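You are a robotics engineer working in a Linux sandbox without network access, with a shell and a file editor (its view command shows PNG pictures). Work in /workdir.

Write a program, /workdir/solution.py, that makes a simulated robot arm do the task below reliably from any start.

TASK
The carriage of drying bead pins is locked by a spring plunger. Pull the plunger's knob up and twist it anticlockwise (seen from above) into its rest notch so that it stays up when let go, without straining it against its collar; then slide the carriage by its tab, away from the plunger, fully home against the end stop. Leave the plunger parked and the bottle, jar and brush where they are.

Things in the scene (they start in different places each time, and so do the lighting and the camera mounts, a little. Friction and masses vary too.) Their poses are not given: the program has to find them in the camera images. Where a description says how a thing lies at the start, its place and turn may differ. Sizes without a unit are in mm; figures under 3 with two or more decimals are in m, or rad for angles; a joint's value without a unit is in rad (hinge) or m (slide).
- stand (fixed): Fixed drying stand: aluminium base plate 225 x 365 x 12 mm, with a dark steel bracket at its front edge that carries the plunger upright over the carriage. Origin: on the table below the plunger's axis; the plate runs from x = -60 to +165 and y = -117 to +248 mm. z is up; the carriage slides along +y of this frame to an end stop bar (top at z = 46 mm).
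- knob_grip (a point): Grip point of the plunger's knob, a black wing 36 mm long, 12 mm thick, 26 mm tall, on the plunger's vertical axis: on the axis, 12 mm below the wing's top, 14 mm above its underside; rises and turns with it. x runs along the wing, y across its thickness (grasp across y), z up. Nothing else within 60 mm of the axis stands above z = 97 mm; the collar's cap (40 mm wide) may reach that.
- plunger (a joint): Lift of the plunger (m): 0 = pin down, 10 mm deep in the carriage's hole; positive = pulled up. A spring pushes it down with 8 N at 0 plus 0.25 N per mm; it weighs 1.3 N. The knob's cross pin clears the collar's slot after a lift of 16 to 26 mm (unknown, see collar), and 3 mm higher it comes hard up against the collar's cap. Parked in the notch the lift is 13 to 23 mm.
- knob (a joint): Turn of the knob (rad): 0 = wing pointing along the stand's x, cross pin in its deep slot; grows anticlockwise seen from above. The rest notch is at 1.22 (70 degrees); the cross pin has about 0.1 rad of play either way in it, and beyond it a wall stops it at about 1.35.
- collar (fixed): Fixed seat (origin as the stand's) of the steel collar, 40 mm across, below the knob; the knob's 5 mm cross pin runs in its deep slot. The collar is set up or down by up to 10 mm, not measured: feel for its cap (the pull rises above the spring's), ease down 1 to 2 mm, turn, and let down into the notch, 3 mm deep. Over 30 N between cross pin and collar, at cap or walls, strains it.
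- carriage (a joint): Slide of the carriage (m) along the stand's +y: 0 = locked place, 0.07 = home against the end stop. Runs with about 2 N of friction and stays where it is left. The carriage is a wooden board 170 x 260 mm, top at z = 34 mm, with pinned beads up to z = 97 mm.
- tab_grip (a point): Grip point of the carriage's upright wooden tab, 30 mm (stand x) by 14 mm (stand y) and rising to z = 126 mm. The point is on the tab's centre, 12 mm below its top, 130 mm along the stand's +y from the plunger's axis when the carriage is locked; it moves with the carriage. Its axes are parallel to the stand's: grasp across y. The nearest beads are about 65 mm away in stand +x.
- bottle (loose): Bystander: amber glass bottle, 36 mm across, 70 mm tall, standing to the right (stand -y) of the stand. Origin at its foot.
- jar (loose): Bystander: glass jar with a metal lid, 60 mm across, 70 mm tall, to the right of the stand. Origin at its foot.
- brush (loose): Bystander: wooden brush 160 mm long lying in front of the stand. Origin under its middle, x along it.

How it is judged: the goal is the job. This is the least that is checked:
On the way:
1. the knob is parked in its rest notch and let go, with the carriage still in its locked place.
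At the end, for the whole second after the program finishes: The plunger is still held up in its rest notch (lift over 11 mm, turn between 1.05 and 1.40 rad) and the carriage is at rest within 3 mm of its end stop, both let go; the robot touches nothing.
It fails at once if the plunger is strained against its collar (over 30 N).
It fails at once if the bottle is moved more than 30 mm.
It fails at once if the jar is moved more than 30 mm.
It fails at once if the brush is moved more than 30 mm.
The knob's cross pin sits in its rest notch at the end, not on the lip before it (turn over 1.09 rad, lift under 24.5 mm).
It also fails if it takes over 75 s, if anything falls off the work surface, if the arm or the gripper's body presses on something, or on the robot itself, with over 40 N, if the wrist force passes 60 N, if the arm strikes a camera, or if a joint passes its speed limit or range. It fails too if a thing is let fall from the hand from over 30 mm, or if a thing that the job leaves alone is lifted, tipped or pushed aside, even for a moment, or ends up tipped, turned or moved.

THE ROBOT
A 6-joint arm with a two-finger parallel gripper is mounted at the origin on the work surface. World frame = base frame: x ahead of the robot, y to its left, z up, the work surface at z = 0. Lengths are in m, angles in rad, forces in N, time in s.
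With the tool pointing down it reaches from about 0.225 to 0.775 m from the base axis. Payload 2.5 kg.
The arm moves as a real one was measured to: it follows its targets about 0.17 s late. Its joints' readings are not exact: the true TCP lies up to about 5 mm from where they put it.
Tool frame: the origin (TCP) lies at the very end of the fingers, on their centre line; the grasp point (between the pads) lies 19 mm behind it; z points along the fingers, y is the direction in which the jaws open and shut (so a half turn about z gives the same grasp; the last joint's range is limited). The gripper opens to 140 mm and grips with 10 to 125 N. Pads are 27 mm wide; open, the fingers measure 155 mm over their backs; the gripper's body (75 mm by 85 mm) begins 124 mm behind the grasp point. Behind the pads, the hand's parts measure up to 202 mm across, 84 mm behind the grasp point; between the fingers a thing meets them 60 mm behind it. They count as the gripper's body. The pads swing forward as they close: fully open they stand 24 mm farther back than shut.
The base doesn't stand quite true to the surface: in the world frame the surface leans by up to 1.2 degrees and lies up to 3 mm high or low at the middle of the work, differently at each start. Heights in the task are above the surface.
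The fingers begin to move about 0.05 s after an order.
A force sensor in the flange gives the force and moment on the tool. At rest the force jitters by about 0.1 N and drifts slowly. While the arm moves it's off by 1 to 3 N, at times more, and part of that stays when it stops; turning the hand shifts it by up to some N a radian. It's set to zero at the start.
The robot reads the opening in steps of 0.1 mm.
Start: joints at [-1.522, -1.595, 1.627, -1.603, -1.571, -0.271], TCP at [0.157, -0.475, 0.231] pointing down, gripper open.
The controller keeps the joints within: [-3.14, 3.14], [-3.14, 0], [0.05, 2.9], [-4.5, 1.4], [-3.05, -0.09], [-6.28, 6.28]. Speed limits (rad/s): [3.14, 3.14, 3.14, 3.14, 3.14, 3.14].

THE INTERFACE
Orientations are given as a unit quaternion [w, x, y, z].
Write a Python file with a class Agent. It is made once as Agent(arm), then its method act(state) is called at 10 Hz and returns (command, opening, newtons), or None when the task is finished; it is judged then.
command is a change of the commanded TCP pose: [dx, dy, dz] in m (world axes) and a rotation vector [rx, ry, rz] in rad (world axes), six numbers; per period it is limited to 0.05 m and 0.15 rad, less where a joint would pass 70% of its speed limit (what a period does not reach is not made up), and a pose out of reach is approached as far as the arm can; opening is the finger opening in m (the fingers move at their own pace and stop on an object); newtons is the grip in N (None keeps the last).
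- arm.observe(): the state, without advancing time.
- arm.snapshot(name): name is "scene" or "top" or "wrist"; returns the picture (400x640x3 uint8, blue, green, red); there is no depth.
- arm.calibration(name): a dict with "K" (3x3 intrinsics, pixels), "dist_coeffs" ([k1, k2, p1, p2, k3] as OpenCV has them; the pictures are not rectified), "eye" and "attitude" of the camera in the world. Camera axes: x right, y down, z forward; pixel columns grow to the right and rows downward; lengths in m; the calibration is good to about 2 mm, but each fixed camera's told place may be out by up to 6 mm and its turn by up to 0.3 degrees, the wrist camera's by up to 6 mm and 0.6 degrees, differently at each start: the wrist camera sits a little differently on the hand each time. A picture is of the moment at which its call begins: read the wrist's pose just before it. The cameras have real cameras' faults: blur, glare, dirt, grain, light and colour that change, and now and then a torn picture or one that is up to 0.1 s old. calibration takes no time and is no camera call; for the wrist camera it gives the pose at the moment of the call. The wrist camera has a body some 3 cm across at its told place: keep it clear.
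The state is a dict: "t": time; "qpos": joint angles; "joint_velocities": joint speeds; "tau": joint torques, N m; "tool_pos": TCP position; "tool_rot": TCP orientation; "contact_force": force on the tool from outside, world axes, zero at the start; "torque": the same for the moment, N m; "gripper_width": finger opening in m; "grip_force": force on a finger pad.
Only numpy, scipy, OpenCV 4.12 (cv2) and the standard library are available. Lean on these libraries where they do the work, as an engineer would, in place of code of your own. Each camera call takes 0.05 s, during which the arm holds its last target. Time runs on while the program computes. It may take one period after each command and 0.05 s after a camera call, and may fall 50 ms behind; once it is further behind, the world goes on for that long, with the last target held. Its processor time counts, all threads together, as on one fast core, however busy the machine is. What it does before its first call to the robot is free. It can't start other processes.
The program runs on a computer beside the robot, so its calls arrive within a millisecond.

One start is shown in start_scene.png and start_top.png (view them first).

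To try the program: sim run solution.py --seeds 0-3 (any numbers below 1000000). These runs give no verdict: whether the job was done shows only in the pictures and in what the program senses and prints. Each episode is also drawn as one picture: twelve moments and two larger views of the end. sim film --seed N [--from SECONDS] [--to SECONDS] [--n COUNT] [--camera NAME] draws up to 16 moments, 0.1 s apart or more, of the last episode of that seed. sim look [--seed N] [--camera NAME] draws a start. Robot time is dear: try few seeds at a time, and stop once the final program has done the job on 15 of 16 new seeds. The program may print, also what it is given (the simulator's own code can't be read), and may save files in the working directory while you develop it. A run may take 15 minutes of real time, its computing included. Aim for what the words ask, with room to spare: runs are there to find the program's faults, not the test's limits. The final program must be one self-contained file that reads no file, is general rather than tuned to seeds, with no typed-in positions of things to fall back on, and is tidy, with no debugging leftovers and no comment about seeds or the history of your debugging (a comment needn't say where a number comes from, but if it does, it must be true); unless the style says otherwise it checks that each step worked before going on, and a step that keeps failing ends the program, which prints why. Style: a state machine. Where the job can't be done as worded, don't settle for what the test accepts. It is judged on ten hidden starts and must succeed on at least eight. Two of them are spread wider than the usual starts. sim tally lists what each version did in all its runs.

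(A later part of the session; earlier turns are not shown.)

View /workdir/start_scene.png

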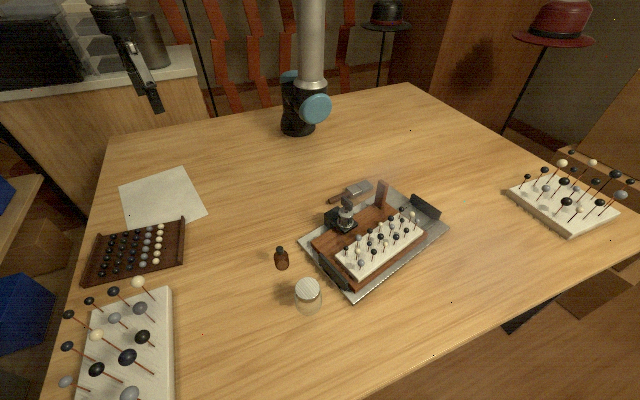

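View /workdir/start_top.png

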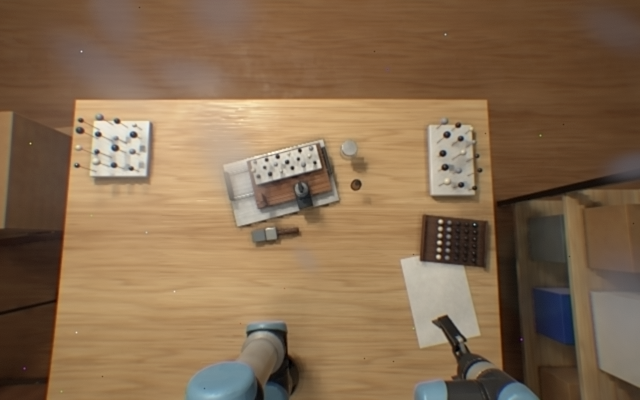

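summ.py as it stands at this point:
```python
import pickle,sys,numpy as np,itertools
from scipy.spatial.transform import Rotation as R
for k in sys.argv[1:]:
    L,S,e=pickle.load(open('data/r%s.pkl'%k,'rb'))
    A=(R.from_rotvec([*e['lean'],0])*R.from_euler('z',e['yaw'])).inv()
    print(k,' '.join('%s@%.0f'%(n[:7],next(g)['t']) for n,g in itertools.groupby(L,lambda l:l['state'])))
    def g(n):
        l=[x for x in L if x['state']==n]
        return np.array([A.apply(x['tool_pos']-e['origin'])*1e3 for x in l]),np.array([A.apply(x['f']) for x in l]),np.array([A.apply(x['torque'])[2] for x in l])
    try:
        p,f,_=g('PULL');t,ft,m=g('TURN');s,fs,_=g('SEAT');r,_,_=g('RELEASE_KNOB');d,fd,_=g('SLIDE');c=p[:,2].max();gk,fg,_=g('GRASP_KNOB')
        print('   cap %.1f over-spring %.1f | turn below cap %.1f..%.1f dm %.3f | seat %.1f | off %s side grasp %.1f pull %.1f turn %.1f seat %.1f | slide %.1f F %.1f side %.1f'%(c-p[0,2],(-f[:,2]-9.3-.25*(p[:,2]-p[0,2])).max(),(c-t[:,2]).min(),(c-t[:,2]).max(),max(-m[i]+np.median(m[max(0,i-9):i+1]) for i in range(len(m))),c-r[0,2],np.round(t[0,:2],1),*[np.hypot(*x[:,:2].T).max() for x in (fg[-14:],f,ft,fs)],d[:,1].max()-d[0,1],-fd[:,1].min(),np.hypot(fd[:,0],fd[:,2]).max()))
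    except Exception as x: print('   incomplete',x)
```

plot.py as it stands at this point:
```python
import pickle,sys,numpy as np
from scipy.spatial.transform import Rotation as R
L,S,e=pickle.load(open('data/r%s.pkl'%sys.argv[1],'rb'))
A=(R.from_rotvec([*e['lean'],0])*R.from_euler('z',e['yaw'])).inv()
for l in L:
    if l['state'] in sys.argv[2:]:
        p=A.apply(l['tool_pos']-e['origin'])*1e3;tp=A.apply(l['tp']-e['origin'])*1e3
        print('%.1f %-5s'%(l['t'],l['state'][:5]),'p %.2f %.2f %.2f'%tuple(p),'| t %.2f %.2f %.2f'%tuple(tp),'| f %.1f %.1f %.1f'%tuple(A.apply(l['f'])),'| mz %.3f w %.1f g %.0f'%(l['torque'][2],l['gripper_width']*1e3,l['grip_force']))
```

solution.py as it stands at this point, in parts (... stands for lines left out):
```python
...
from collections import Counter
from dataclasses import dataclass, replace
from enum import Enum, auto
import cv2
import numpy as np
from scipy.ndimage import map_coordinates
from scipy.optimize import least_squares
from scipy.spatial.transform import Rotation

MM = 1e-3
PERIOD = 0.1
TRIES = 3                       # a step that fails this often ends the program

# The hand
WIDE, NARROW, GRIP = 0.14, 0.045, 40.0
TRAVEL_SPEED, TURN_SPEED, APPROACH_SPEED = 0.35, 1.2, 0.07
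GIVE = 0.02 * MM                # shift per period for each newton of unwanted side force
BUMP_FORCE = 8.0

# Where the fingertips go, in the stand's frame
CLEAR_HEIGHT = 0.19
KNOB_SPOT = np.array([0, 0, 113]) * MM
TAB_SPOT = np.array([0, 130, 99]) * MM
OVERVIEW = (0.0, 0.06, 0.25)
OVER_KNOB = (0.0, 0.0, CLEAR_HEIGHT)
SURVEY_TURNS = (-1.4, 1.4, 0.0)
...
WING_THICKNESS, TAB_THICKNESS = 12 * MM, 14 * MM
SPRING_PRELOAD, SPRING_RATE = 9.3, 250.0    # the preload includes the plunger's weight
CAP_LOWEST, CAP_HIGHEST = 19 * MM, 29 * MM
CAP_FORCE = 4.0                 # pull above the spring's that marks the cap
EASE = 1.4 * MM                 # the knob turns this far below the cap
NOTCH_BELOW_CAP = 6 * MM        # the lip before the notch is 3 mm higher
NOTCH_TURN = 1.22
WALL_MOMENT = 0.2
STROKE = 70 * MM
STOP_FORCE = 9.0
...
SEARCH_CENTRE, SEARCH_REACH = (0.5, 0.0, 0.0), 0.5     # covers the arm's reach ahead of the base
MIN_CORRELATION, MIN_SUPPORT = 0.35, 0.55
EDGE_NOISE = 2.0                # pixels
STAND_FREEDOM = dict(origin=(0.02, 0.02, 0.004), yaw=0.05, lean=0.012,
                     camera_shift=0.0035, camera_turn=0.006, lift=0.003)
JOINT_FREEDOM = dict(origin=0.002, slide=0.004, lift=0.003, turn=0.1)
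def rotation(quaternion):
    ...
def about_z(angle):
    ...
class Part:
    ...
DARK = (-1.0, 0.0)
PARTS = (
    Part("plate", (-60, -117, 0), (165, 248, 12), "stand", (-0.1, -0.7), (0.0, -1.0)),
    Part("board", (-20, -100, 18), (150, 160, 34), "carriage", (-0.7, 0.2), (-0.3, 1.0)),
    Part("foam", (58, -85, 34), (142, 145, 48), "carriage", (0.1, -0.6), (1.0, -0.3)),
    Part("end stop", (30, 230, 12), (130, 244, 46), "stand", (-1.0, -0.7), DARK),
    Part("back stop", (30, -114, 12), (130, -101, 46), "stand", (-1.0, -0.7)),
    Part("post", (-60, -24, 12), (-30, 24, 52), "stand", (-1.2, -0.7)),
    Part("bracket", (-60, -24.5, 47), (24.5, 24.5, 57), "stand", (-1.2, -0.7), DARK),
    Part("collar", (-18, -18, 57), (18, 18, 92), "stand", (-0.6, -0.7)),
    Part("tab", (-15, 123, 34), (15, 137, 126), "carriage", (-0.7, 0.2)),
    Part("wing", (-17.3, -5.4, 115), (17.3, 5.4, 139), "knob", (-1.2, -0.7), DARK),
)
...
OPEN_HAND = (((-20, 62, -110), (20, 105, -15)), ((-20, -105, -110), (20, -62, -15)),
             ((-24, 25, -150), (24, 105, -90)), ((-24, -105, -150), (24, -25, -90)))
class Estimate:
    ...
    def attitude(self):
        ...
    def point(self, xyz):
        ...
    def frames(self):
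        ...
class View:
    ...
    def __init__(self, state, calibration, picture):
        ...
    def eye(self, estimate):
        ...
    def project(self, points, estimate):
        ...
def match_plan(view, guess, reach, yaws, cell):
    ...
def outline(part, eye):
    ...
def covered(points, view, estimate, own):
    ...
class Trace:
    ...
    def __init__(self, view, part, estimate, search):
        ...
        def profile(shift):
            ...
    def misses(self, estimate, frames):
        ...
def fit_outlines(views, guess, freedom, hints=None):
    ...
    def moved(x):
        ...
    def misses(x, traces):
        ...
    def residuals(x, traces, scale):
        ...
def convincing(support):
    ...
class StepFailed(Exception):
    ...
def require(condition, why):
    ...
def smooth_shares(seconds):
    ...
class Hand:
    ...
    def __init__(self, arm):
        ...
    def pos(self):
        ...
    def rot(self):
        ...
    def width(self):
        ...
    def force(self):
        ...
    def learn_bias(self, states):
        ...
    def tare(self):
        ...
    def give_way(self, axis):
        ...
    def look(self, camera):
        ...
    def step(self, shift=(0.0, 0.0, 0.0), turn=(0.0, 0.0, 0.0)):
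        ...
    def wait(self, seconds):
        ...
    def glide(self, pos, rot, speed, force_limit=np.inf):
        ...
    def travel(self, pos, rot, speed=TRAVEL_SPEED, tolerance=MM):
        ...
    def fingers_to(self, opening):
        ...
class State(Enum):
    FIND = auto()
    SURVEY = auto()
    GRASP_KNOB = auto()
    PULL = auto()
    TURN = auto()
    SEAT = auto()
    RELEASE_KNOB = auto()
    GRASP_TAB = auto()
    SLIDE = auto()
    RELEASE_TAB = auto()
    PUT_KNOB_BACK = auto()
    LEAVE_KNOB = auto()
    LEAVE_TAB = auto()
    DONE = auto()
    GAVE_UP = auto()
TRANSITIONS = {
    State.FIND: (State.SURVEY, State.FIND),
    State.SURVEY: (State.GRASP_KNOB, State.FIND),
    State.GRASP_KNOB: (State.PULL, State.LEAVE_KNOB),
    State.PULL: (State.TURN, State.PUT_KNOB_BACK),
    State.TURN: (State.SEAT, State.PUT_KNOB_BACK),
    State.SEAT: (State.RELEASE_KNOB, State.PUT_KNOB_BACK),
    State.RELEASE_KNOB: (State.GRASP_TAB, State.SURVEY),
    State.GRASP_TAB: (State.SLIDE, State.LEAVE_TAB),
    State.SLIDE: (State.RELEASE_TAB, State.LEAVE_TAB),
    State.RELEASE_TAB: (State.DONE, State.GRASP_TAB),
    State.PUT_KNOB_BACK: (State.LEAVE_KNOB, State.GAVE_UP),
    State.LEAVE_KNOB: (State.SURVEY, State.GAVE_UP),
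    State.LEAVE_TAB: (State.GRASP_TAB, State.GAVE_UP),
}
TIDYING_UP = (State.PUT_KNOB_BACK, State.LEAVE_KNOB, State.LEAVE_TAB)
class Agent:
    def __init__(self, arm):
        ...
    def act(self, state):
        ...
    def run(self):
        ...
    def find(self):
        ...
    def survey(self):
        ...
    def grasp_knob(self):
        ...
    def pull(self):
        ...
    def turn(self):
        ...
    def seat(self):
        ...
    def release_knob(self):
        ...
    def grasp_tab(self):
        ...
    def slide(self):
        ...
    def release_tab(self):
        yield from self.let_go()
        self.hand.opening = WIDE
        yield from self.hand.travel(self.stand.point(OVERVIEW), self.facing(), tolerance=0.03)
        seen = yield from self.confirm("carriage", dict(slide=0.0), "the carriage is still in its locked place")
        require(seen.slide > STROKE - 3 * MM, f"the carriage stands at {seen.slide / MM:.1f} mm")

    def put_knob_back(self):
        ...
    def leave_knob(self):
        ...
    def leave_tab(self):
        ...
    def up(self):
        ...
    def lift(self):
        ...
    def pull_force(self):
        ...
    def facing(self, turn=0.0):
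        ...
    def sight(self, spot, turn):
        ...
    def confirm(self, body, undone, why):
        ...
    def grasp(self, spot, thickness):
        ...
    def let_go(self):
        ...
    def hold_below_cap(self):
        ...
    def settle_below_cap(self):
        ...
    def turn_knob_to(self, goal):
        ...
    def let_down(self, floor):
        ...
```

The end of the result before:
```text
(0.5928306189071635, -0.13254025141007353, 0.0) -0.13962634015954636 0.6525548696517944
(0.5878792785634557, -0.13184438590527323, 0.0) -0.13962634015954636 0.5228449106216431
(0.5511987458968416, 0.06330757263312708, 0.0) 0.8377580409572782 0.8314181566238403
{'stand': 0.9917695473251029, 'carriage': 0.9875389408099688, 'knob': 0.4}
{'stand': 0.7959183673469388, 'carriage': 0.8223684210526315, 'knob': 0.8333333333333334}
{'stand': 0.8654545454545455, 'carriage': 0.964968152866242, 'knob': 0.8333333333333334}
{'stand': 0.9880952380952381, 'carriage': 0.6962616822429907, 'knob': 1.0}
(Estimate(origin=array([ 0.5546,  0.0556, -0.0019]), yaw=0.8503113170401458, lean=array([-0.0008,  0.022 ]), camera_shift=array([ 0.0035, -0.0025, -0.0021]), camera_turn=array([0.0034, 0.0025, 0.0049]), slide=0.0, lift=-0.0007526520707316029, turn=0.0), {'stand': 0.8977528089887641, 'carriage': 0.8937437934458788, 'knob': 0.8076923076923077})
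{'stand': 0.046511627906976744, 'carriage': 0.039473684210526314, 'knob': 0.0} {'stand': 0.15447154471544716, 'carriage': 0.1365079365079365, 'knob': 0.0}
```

```bash
cd /workdir; cat solution.py log.py > dev.py; sim run dev.py --seeds 2-5 | tee out.txt; python3 summ.py $(awk '/key/{print $2}' out.txt)
```

```text
seed 2: ran (51.03 s, 1.48 s of it while the program computed)
  peaks (forces smoothed over 0.04 s; joint_speed as a share of its limit): {'wrist_N': 20.03, 'joint_speed': 0.44}
  printed:
      plan 0.81 [ 0.6103 -0.0868  0.    ] -16.0
      view 0.88 0.98 0.90
      view 0.83 0.95 0.50
      view 0.92 0.84 1.00
      view 0.89 0.97 0.61
      joint 0.86 0.95 0.75 [ 0.6034 -0.0885 -0.0021] -0.257 [0.0149 0.0042] [-0.0006 -0.0048 -0.0028] [ 0.0004 -0.003  -0.0019] -0.0013
      check 0.85 0.90 0.78 slide 0.0008 lift 0.0155 turn 1.215
      check 0.89 0.89 0.00 slide 0.0017 lift 0.0001 turn 0.004
      check 0.89 0.97 0.90 slide 0.0705 lift 0.0144 turn 1.225
      check 0.88 0.52 0.90 slide -0.0030 lift 0.0144 turn 1.228
    Done: plunger parked, carriage home.
    key 0.4058
seed 3: ran (51.77 s, 1.32 s of it while the program computed)
  peaks (forces smoothed over 0.04 s; joint_speed as a share of its limit): {'wrist_N': 22.39, 'joint_speed': 0.43}
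  printed:
      plan 0.83 [ 0.4544 -0.218   0.    ] 16.0
      view 0.93 0.95 0.40
      view 0.82 0.98 0.75
      view 0.77 0.87 1.00
      view 0.95 0.96 0.67
      joint 0.86 0.94 0.62 [ 0.451  -0.2093 -0.0025] 0.253 [ 0.0042 -0.0069] [-0.0004 -0.0002 -0.002 ] [0.0024 0.0033 0.0019] -0.0007
      check 0.75 0.90 0.89 slide -0.0009 lift 0.0201 turn 1.215
      check 0.74 0.87 0.17 slide -0.0003 lift 0.0002 turn -0.014
      check 0.95 0.95 0.70 slide 0.0702 lift 0.0196 turn 1.220
      check 0.93 0.53 0.70 slide -0.0037 lift 0.0196 turn 1.221
    Done: plunger parked, carriage home.
    key 0.3983
seed 4: ran (54.12 s, 1.47 s of it while the program computed)
  peaks (forces smoothed over 0.04 s; joint_speed as a share of its limit): {'wrist_N': 23.01, 'joint_speed': 0.43}
  printed:
      plan 0.75 [ 0.6106 -0.2062  0.    ] -20.0
      view 0.98 0.96 0.50
      view 0.91 0.98 0.92
      view 0.96 0.90 0.83
      view 0.98 0.96 0.72
      joint 0.96 0.95 0.79 [ 0.6101 -0.2036 -0.0033] -0.357 [-0.0004  0.0167] [-0.0001  0.0004 -0.0025] [0.0014 0.0012 0.0024] -0.0027
      check 0.98 0.91 0.78 slide 0.0005 lift 0.0216 turn 1.224
      check 0.98 0.90 0.17 slide 0.0005 lift 0.0000 turn 0.007
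      check 0.99 0.97 0.90 slide 0.0704 lift 0.0205 turn 1.234
      check 0.95 0.55 0.90 slide 0.0046 lift 0.0206 turn 1.234
    Done: plunger parked, carriage home.
    key 0.4146
seed 5: ran (49.33 s, 0.98 s of it while the program computed)
  peaks (forces smoothed over 0.04 s; joint_speed as a share of its limit): {'wrist_N': 19.72, 'joint_speed': 0.43}
  printed:
      plan 0.85 [ 0.646  -0.1855  0.    ] -8.0
      view 0.91 0.99 0.80
      view 0.79 0.96 0.25
      view 0.97 0.87 0.75
      view 0.94 0.97 0.39
      joint 0.88 0.95 0.60 [ 0.6498 -0.1837 -0.0041] -0.115 [0.0167 0.0043] [-0.0017  0.0029 -0.0025] [-0.0021  0.0006 -0.0044] -0.0014
      check 0.94 0.94 0.83 slide 0.0013 lift 0.0136 turn 1.222
      check 0.94 0.93 0.08 slide 0.0009 lift 0.0000 turn -0.001
      check 0.95 0.98 0.40 slide 0.0709 lift 0.0125 turn 1.216
      check 0.92 0.53 0.70 slide -0.0031 lift 0.0124 turn 1.214
    Done: plunger parked, carriage home.
    key 0.4092
seed 2 drawn, picture: /workdir/pics/film_7_2.png
seed 3 drawn, picture: /workdir/pics/film_7_3.png
seed 4 drawn, picture: /workdir/pics/film_7_4.png
seed 5 drawn, picture: /workdir/pics/film_7_5.png
4 run
0.4058 FIND@0 SURVEY@1 GRASP_K@14 PULL@19 TURN@26 SEAT@30 RELEASE@33 GRASP_T@35 SLIDE@41 RELEASE@46 DONE@50
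   cap 22.1 over-spring 3.8 | turn below cap 1.1..1.4 dm 0.017 | seat 6.3 | off [-0.  -0.5] side grasp 2.7 pull 3.6 turn 2.8 seat 4.1 | slide 69.1 F 12.2 side 2.8
0.3983 FIND@0 SURVEY@1 GRASP_K@13 PULL@18 TURN@27 SEAT@31 RELEASE@34 GRASP_T@36 SLIDE@42 RELEASE@47 DONE@50
   cap 26.7 over-spring 6.2 | turn below cap 1.1..1.5 dm 0.018 | seat 6.3 | off [ 0.  -1.1] side grasp 8.0 pull 6.2 turn 3.4 seat 6.3 | slide 69.1 F 10.9 side 6.7
0.4146 FIND@0 SURVEY@1 GRASP_K@14 PULL@18 TURN@29 SEAT@33 RELEASE@36 GRASP_T@38 SLIDE@44 RELEASE@49 DONE@53
   cap 28.4 over-spring 6.2 | turn below cap 1.2..1.5 dm 0.009 | seat 6.6 | off [ 0.  -0.3] side grasp 2.0 pull 3.7 turn 2.9 seat 4.2 | slide 69.3 F 10.8 side 3.1
0.4092 FIND@0 SURVEY@0 GRASP_K@14 PULL@18 TURN@24 SEAT@28 RELEASE@31 GRASP_T@34 SLIDE@39 RELEASE@45 DONE@48
   cap 19.9 over-spring 6.0 | turn below cap 1.1..1.4 dm 0.022 | seat 6.3 | off [-0.2 -0.8] side grasp 5.0 pull 4.0 turn 3.7 seat 3.9 | slide 69.0 F 10.4 side 2.2
```

```bash
cd /workdir; python3 - <<'E'
s=open('solution.py').read()
s=s.replace("0.14, 0.045, 40.0","0.14, 0.045, 55.0")
s=s.replace('''locked place")
        require(seen.slide''','''locked place")
        self.stand = replace(self.stand, slide=seen.slide)
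        require(seen.slide''')
open('solution.py','w').write(s)
E
for a in 0.8 1.5; do cat solution.py log.py > dev.py; cat >> dev.py <<E
def _turn(s):
    yield from s.turn_knob_to(NOTCH_TURN if s.failures else $a)
Agent.turn=_turn
_act=Agent.act
def act(s,st):
    if s.failures and s.state is State.SURVEY: s.commands=iter(())
    return _act(s,st)
Agent.act=act
E
sim run dev.py --seeds 5 | grep -v view; python3 plot.py 0.4092 TURN SEAT PUT_KNOB_BACK > f$a.txt; done; awk 'NR%4==0' f0.8.txt; echo; sed -n '26,50p' f1.5.txt; tail -n 5 f1.5.txt
```

View /workdir/pics/film_7_4.png

```text
seed 5: ran (40.71 s, 0.56 s of it while the program computed)
  peaks (forces smoothed over 0.04 s; joint_speed as a share of its limit): {'wrist_N': 18.81, 'joint_speed': 0.37}
  printed:
      plan 0.85 [ 0.646  -0.1855  0.    ] -8.0
      joint 0.88 0.94 0.56 [ 0.6498 -0.1838 -0.0041] -0.115 [0.0163 0.0036] [-0.0019  0.0032 -0.0025] [-0.0015  0.0011 -0.0041] -0.0013
    SEAT failed: the knob came to rest 3.4 mm below the cap
    key 0.4092
seed 5 drawn, picture: /workdir/pics/film_8_5.png
1 run
seed 5: ran (39.52 s, 0.67 s of it while the program computed)
  peaks (forces smoothed over 0.04 s; joint_speed as a share of its limit): {'wrist_N': 18.87, 'joint_speed': 0.37}
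  printed:
      plan 0.85 [ 0.646  -0.1855  0.    ] -8.0
      joint 0.88 0.94 0.56 [ 0.6498 -0.1838 -0.0041] -0.115 [0.0163 0.0036] [-0.0019  0.0032 -0.0025] [-0.0015  0.0011 -0.0041] -0.0013
    TURN failed: the knob met a wall at 1.37 rad
    key 0.4092
seed 5 drawn, picture: /workdir/pics/film_9_5.png
1 run
24.3 TURN  p 0.55 -2.86 127.71 | t 1.34 -3.04 129.23 | f 0.4 -0.6 -14.1 | mz 0.165 w 9.7 g 54
24.7 TURN  p 0.57 -2.90 127.63 | t 1.34 -3.04 129.19 | f 0.2 -0.2 -13.8 | mz 0.159 w 9.7 g 54
25.1 TURN  p 0.60 -2.97 127.63 | t 1.37 -3.07 129.17 | f 1.6 -1.2 -13.8 | mz 0.165 w 9.7 g 54
25.5 TURN  p 0.61 -3.14 127.58 | t 1.39 -3.12 129.14 | f 0.6 -1.6 -13.7 | mz 0.216 w 9.7 g 54
25.9 TURN  p 0.68 -3.22 127.60 | t 1.41 -3.19 129.13 | f 0.6 -1.6 -14.4 | mz 0.215 w 9.7 g 54
26.3 TURN  p 0.77 -3.30 127.62 | t 1.46 -3.29 129.10 | f 0.6 -1.9 -14.4 | mz 0.253 w 9.7 g 54
26.7 TURN  p 0.79 -3.39 127.59 | t 1.51 -3.35 129.08 | f 0.7 -1.6 -13.7 | mz 0.251 w 9.7 g 54
27.1 SEAT  p 0.82 -3.42 127.52 | t 1.52 -3.38 128.83 | f 0.8 -1.1 -13.9 | mz 0.245 w 9.7 g 54
27.5 SEAT  p 0.82 -3.40 126.96 | t 1.53 -3.39 127.83 | f 0.3 -1.1 -13.3 | mz 0.262 w 9.7 g 54
27.9 SEAT  p 0.83 -3.38 125.98 | t 1.53 -3.42 126.83 | f 0.1 -1.6 -13.4 | mz 0.269 w 9.7 g 54
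28.3 SEAT  p 0.96 -3.47 125.72 | t 1.46 -3.43 125.83 | f -2.5 -0.4 -5.0 | mz 0.292 w 9.7 g 55
28.7 PUT_K p 1.00 -3.47 125.60 | t 1.40 -3.43 126.13 | f -4.2 0.3 -0.0 | mz 0.299 w 9.7 g 56
29.1 PUT_K p 0.87 -3.42 125.76 | t 1.28 -3.46 127.25 | f -0.8 -0.8 -8.2 | mz 0.297 w 9.7 g 55
29.5 PUT_K p 0.72 -3.42 126.14 | t 1.33 -3.51 128.23 | f 1.6 -0.8 -13.7 | mz 0.286 w 9.7 g 54
29.9 PUT_K p 0.74 -3.44 126.94 | t 1.36 -3.57 128.77 | f 0.6 -1.4 -13.3 | mz 0.305 w 9.7 g 54
30.3 PUT_K p 0.77 -3.48 127.35 | t 1.40 -3.61 128.96 | f 1.0 -0.9 -13.6 | mz 0.304 w 9.7 g 54
30.7 PUT_K p 0.79 -3.45 127.49 | t 1.44 -3.64 129.04 | f 1.1 -0.3 -13.9 | mz 0.287 w 9.7 g 54
31.1 PUT_K p 0.74 -3.41 127.49 | t 1.46 -3.66 129.09 | f 0.3 -0.7 -13.5 | mz 0.299 w 9.7 g 54
31.5 PUT_K p 0.69 -3.34 127.49 | t 1.46 -3.66 129.13 | f -0.0 -0.1 -14.3 | mz 0.269 w 9.7 g 54
31.9 PUT_K p 0.67 -3.27 127.54 | t 1.46 -3.66 129.16 | f -0.1 1.0 -13.6 | mz 0.240 w 9.7 g 54
32.3 PUT_K p 0.62 -3.16 127.49 | t 1.46 -3.63 129.18 | f -0.2 1.9 -14.1 | mz 0.230 w 9.7 g 54
32.7 PUT_K p 0.62 -3.09 127.55 | t 1.46 -3.61 129.21 | f -0.5 1.7 -14.2 | mz 0.177 w 9.7 g 54
33.1 PUT_K p 0.65 -3.06 127.56 | t 1.46 -3.55 129.22 | f -0.3 1.9 -14.2 | mz 0.151 w 9.7 g 54
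33.5 PUT_K p 0.65 -2.96 127.08 | t 1.46 -3.46 126.83 | f -0.0 1.6 -13.8 | mz 0.154 w 9.7 g 54
33.9 PUT_K p 0.65 -2.95 124.19 | t 1.44 -3.39 123.63 | f -0.2 1.6 -12.1 | mz 0.164 w 9.7 g 55
34.3 PUT_K p 0.62 -2.82 121.04 | t 1.40 -3.26 120.43 | f -0.8 2.3 -11.2 | mz 0.168 w 9.7 g 55
34.7 PUT_K p 0.58 -2.78 117.91 | t 1.35 -3.14 117.24 | f -1.5 2.0 -10.9 | mz 0.175 w 9.7 g 55
35.1 PUT_K p 0.56 -2.72 114.84 | t 1.29 -3.05 114.59 | f -1.3 1.8 -9.8 | mz 0.181 w 9.7 g 55
35.5 PUT_K p 0.59 -2.65 113.04 | t 1.27 -2.99 113.59 | f -0.9 1.5 -9.7 | mz 0.184 w 9.7 g 55
35.9 PUT_K p 0.57 -2.63 112.04 | t 1.23 -2.94 112.59 | f -1.1 1.3 -9.9 | mz 0.178 w 9.7 g 55
36.3 PUT_K p 0.52 -2.62 111.06 | t 1.21 -2.88 111.59 | f -0.1 2.1 -9.1 | mz 0.157 w 9.7 g 55
36.7 PUT_K p 0.55 -2.54 110.12 | t 1.20 -2.85 110.59 | f -0.6 0.9 -9.4 | mz 0.159 w 9.7 g 55
37.1 PUT_K p 0.58 -2.57 109.35 | t 1.17 -2.81 109.59 | f -2.0 1.1 -5.7 | mz 0.188 w 9.7 g 55

26.6 TURN  p 0.84 -3.44 127.64 | t 1.45 -3.46 129.07 | f 1.3 -2.0 -14.3 | mz 0.256 w 9.7 g 54
26.7 TURN  p 0.86 -3.46 127.61 | t 1.47 -3.50 129.06 | f 1.6 -2.6 -13.6 | mz 0.267 w 9.7 g 54
26.8 TURN  p 0.87 -3.52 127.62 | t 1.48 -3.54 129.05 | f 0.6 -2.7 -13.1 | mz 0.276 w 9.7 g 54
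26.9 TURN  p 0.92 -3.49 127.58 | t 1.50 -3.56 129.05 | f 1.9 -1.4 -13.7 | mz 0.240 w 9.7 g 54
27.0 TURN  p 0.96 -3.54 127.61 | t 1.54 -3.59 129.04 | f 2.8 -1.8 -14.4 | mz 0.265 w 9.7 g 54
27.1 TURN  p 0.97 -3.53 127.57 | t 1.58 -3.62 129.04 | f 2.4 -2.3 -13.6 | mz 0.285 w 9.7 g 54
27.2 TURN  p 1.01 -3.61 127.57 | t 1.60 -3.65 129.04 | f 1.6 -1.8 -13.3 | mz 0.281 w 9.7 g 54
27.3 TURN  p 1.07 -3.59 127.56 | t 1.62 -3.67 129.04 | f 1.9 -1.7 -13.4 | mz 0.298 w 9.7 g 54
27.4 TURN  p 1.09 -3.63 127.59 | t 1.66 -3.70 129.03 | f 2.3 -2.2 -14.0 | mz 0.282 w 9.7 g 54
27.5 TURN  p 1.12 -3.61 127.62 | t 1.69 -3.73 129.03 | f 2.5 -1.9 -13.4 | mz 0.293 w 9.7 g 54
27.6 TURN  p 1.16 -3.65 127.57 | t 1.73 -3.78 129.02 | f 2.5 -2.7 -13.9 | mz 0.272 w 9.7 g 54
27.7 TURN  p 1.20 -3.67 127.58 | t 1.73 -3.78 129.02 | f 2.5 -2.0 -14.5 | mz -0.063 w 9.7 g 54
27.8 PUT_K p 1.25 -3.68 127.58 | t 1.77 -3.80 129.02 | f 2.5 -1.5 -14.3 | mz -0.336 w 9.7 g 55
27.9 PUT_K p 1.24 -3.69 127.57 | t 1.80 -3.82 129.02 | f 2.6 -1.3 -14.3 | mz 0.078 w 9.7 g 54
28.0 PUT_K p 1.24 -3.69 127.55 | t 1.83 -3.84 129.02 | f 2.0 -1.5 -12.9 | mz 0.247 w 9.7 g 54
28.1 PUT_K p 1.22 -3.72 127.54 | t 1.84 -3.85 129.02 | f 1.2 -1.3 -13.5 | mz 0.311 w 9.7 g 54
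28.2 PUT_K p 1.23 -3.72 127.55 | t 1.85 -3.87 129.03 | f 1.3 -1.3 -13.7 | mz 0.325 w 9.7 g 54
28.3 PUT_K p 1.20 -3.72 127.50 | t 1.87 -3.89 129.04 | f 1.7 -1.2 -14.5 | mz 0.325 w 9.7 g 54
28.4 PUT_K p 1.22 -3.73 127.52 | t 1.88 -3.90 129.04 | f 1.0 -1.1 -13.3 | mz 0.326 w 9.7 g 54
28.5 PUT_K p 1.21 -3.72 127.49 | t 1.89 -3.91 129.05 | f 0.5 -1.3 -13.4 | mz 0.336 w 9.7 g 54
28.6 PUT_K p 1.20 -3.70 127.47 | t 1.89 -3.91 129.07 | f -0.2 -0.9 -13.5 | mz 0.302 w 9.7 g 54
28.7 PUT_K p 1.17 -3.72 127.48 | t 1.89 -3.92 129.08 | f 0.4 -1.1 -13.8 | mz 0.332 w 9.7 g 54
28.8 PUT_K p 1.18 -3.71 127.48 | t 1.89 -3.93 129.09 | f -0.2 -1.5 -13.4 | mz 0.351 w 9.7 g 54
28.9 PUT_K p 1.16 -3.70 127.48 | t 1.89 -3.94 129.11 | f -0.1 -0.8 -13.7 | mz 0.312 w 9.7 g 54
29.0 PUT_K p 1.14 -3.70 127.52 | t 1.89 -3.94 129.11 | f 0.1 -0.4 -14.1 | mz 0.332 w 9.7 g 54
35.8 PUT_K p 0.50 -2.58 109.42 | t 1.11 -2.94 109.89 | f -1.2 1.1 -8.7 | mz 0.182 w 9.7 g 55
35.9 PUT_K p 0.55 -2.61 109.36 | t 1.09 -2.92 109.64 | f -1.7 1.5 -5.9 | mz 0.185 w 9.7 g 55
36.0 PUT_K p 0.60 -2.62 109.29 | t 1.09 -2.92 109.64 | f -2.4 1.5 -3.9 | mz 0.176 w 9.7 g 55
36.1 PUT_K p 0.60 -2.62 109.22 | t 1.09 -2.92 109.64 | f -2.8 1.8 -2.2 | mz 0.178 w 9.7 g 56
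36.2 PUT_K p 0.64 -2.62 109.26 | t 1.09 -2.92 109.64 | f -3.0 1.8 -1.6 | mz 0.169 w 9.7 g 56
```

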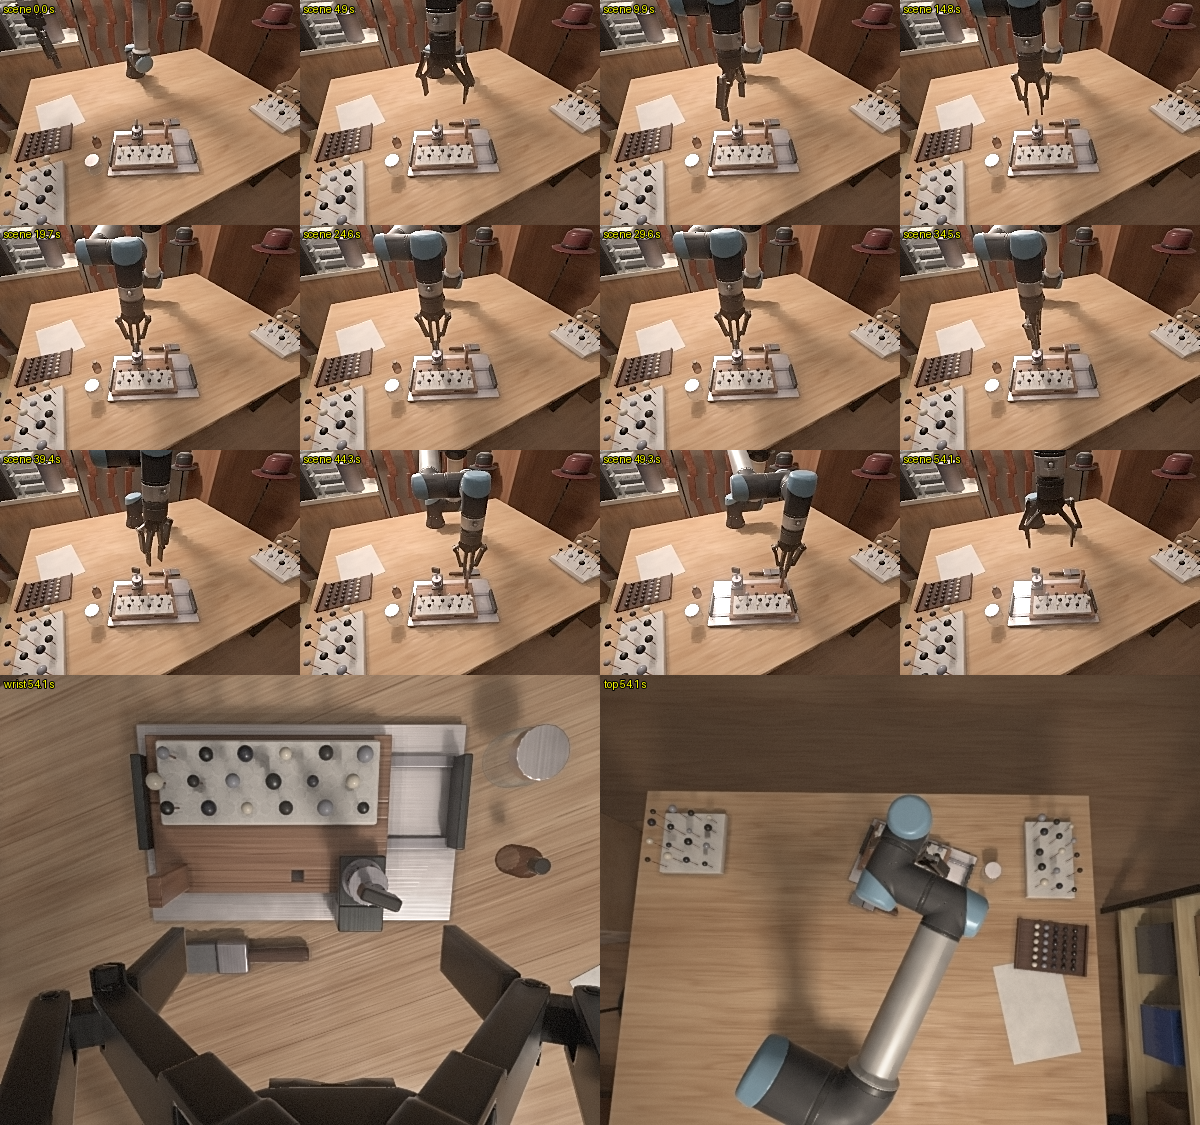

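```bash
cd /workdir; sim run solution.py --seeds 1001-1008 | tee o1.txt
```

```text
seed 1001: ran (49.28 s, 1.02 s of it while the program computed)
  peaks (forces smoothed over 0.04 s; joint_speed as a share of its limit): {'wrist_N': 19.41, 'joint_speed': 0.4}
  printed:
    Done: plunger parked, carriage home.
seed 1002: ran (52.48 s, 1.53 s of it while the program computed)
  peaks (forces smoothed over 0.04 s; joint_speed as a share of its limit): {'wrist_N': 21.58, 'joint_speed': 0.45}
  printed:
    Done: plunger parked, carriage home.
seed 1003: ran (54.51 s, 1.86 s of it while the program computed)
  peaks (forces smoothed over 0.04 s; joint_speed as a share of its limit): {'wrist_N': 23.96, 'joint_speed': 0.44}
  printed:
    Done: plunger parked, carriage home.
seed 1004: ran (51.05 s, 1.9 s of it while the program computed)
  peaks (forces smoothed over 0.04 s; joint_speed as a share of its limit): {'wrist_N': 21.42, 'joint_speed': 0.44}
  printed:
    Done: plunger parked, carriage home.
seed 1005: ran (52.62 s, 1.07 s of it while the program computed)
  peaks (forces smoothed over 0.04 s; joint_speed as a share of its limit): {'wrist_N': 20.38, 'joint_speed': 0.44}
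  printed:
    Done: plunger parked, carriage home.
seed 1006: ran (52.72 s, 1.27 s of it while the program computed)
  peaks (forces smoothed over 0.04 s; joint_speed as a share of its limit): {'wrist_N': 20.88, 'joint_speed': 0.44}
  printed:
    Done: plunger parked, carriage home.
seed 1007: ran (51.0 s, 1.55 s of it while the program computed)
  peaks (forces smoothed over 0.04 s; joint_speed as a share of its limit): {'wrist_N': 21.45, 'joint_speed': 0.44}
  printed:
    Done: plunger parked, carriage home.
seed 1008: ran (49.96 s, 1.61 s of it while the program computed)
  peaks (forces smoothed over 0.04 s; joint_speed as a share of its limit): {'wrist_N': 22.9, 'joint_speed': 0.45}
  printed:
    Done: plunger parked, carriage home.
seed 1001 drawn, picture: /workdir/pics/film_17_1001.png
seed 1002 drawn, picture: /workdir/pics/film_17_1002.png
seed 1003 drawn, picture: /workdir/pics/film_17_1003.png
seed 1004 drawn, picture: /workdir/pics/film_17_1004.png
seed 1005 drawn, picture: /workdir/pics/film_17_1005.png
seed 1006 drawn, picture: /workdir/pics/film_17_1006.png
seed 1007 drawn, picture: /workdir/pics/film_17_1007.png
seed 1008 drawn, picture: /workdir/pics/film_17_1008.png
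8 run
```

```bash
cd /workdir; sim run solution.py --seeds 1009-1016 | tee o2.txt | grep -v 'drawn\|printed'; python3 -c "
import cv2,glob,numpy as np
a=[cv2.resize(cv2.imread(glob.glob('pics/film_*_%d.png'%s)[0])[675:1025,:600],(500,292)) for s in range(1001,1017)]
cv2.imwrite('m.png',np.vstack([np.hstack(a[i:i+4]) for i in range(0,16,4)]))"; sim tally
```

View /workdir/m.png

```text
seed 1009: ran (49.54 s, 1.59 s of it while the program computed)
  peaks (forces smoothed over 0.04 s; joint_speed as a share of its limit): {'wrist_N': 20.35, 'joint_speed': 0.44}
    Done: plunger parked, carriage home.
seed 1010: ran (49.02 s, 1.67 s of it while the program computed)
  peaks (forces smoothed over 0.04 s; joint_speed as a share of its limit): {'wrist_N': 19.23, 'joint_speed': 0.45}
    Done: plunger parked, carriage home.
seed 1011: ran (52.94 s, 0.89 s of it while the program computed)
  peaks (forces smoothed over 0.04 s; joint_speed as a share of its limit): {'wrist_N': 24.28, 'joint_speed': 0.46}
    Done: plunger parked, carriage home.
seed 1012: ran (53.79 s, 1.34 s of it while the program computed)
  peaks (forces smoothed over 0.04 s; joint_speed as a share of its limit): {'wrist_N': 23.26, 'joint_speed': 0.43}
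    Done: plunger parked, carriage home.
seed 1013: ran (52.86 s, 1.21 s of it while the program computed)
  peaks (forces smoothed over 0.04 s; joint_speed as a share of its limit): {'wrist_N': 21.95, 'joint_speed': 0.42}
    Done: plunger parked, carriage home.
seed 1014: ran (51.61 s, 0.96 s of it while the program computed)
  peaks (forces smoothed over 0.04 s; joint_speed as a share of its limit): {'wrist_N': 20.13, 'joint_speed': 0.41}
    Done: plunger parked, carriage home.
seed 1015: ran (50.34 s, 0.79 s of it while the program computed)
  peaks (forces smoothed over 0.04 s; joint_speed as a share of its limit): {'wrist_N': 21.56, 'joint_speed': 0.44}
    Done: plunger parked, carriage home.
seed 1016: ran (50.83 s, 0.88 s of it while the program computed)
  peaks (forces smoothed over 0.04 s; joint_speed as a share of its limit): {'wrist_N': 23.09, 'joint_speed': 0.45}
    Done: plunger parked, carriage home.
8 run
version 1, probe.py: 1 runs, on seeds 0; peak wrist force 0 N, highest fall 0 mm, largest shift of a thing to be left alone 0 mm
version 2, probe.py: 1 runs, on seeds 0; peak wrist force 1 N, highest fall 0 mm, largest shift of a thing to be left alone 0 mm
version 3, dev.py: 1 runs, on seeds 1; peak wrist force 21 N, highest fall 0 mm, largest shift of a thing to be left alone 0 mm
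version 4, dev.py: 4 runs, on seeds 2-5; peak wrist force 23 N, highest fall 0 mm, largest shift of a thing to be left alone 0 mm
version 5, dev.py: 1 runs, on seeds 5; peak wrist force 19 N, highest fall 0 mm, largest shift of a thing to be left alone 0 mm
version 6, dev.py: 1 runs, on seeds 5; peak wrist force 19 N, highest fall 0 mm, largest shift of a thing to be left alone 0 mm
version 7, solution.py as it stands: 16 runs, on seeds 1001-1016; peak wrist force 24 N, highest fall 0 mm, largest shift of a thing to be left alone 0 mm
```

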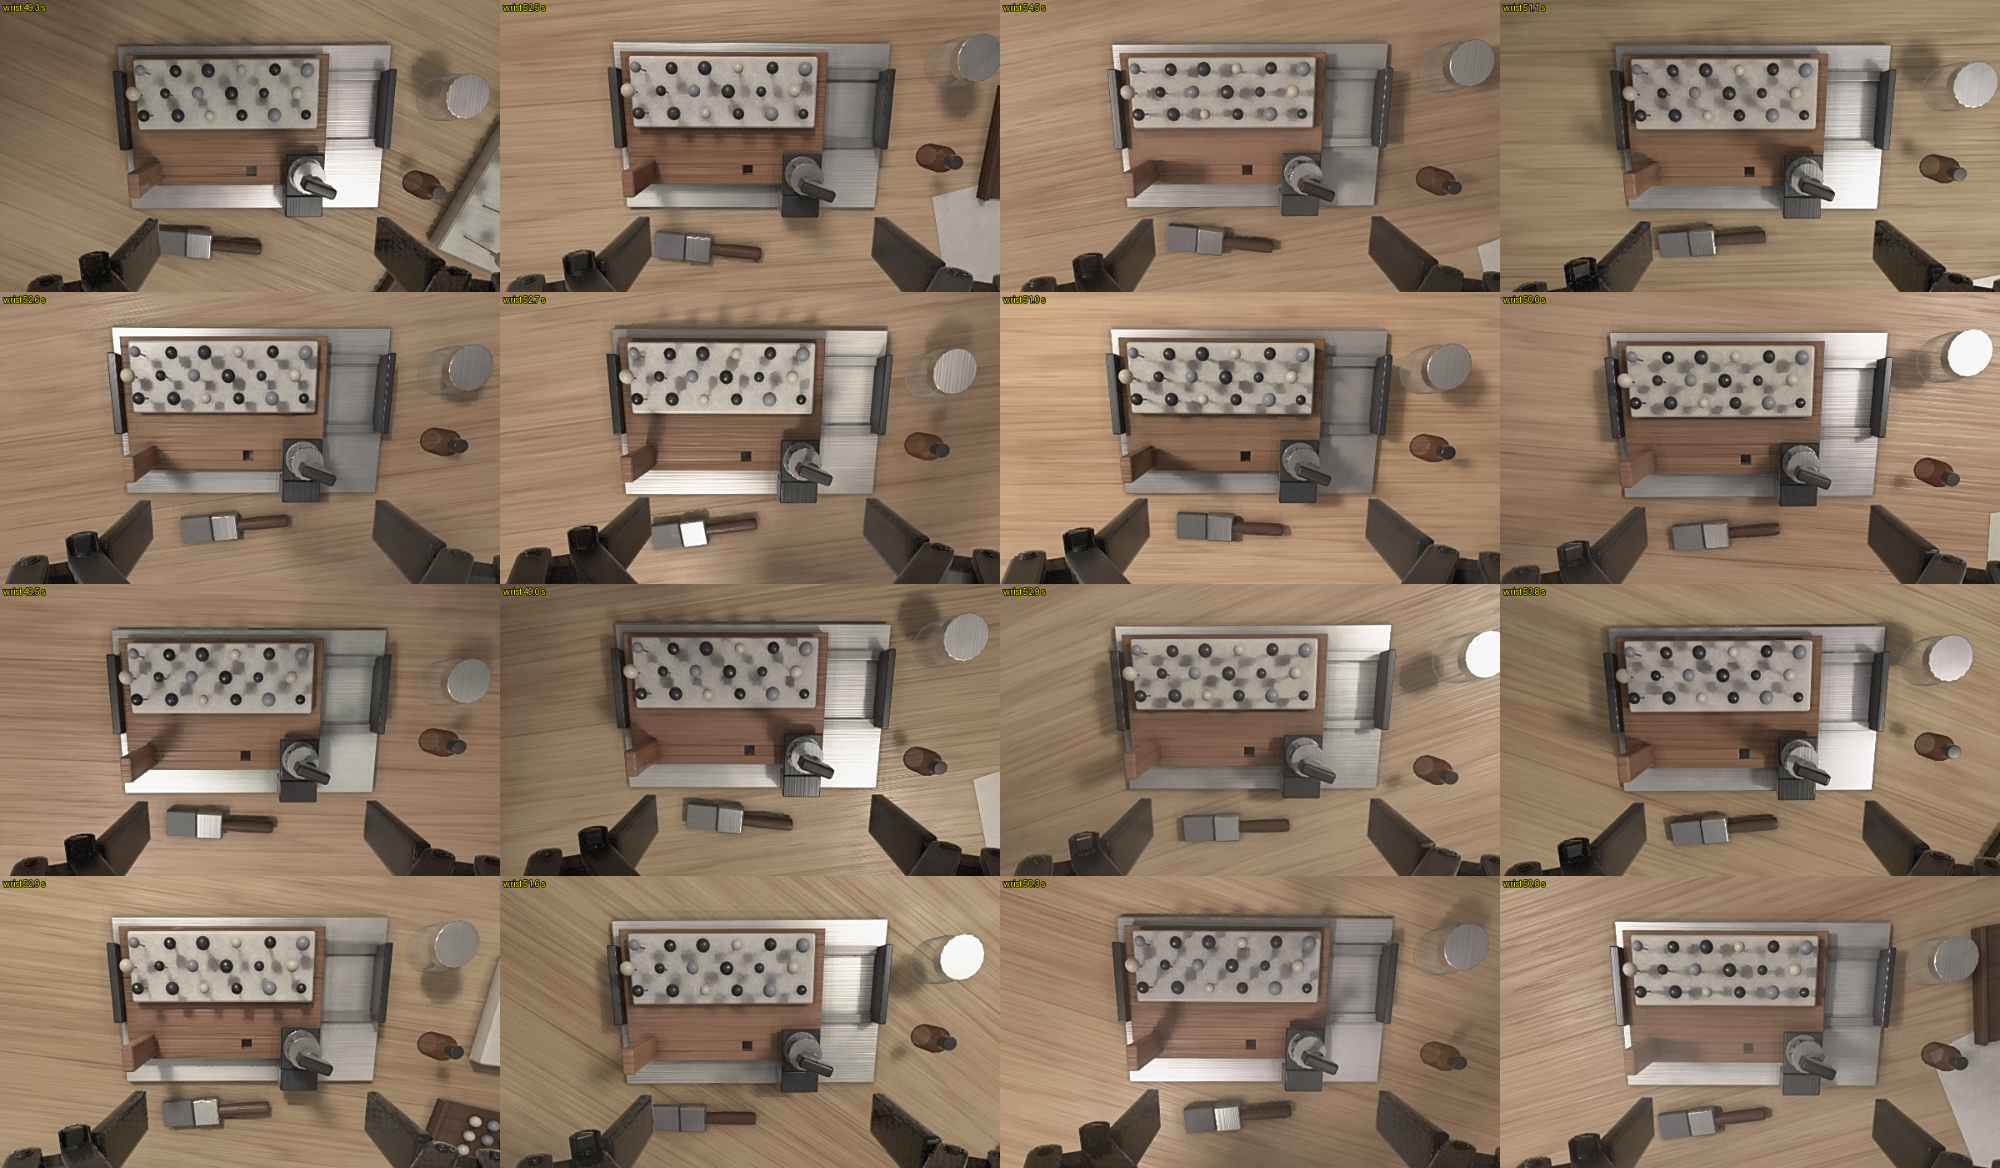

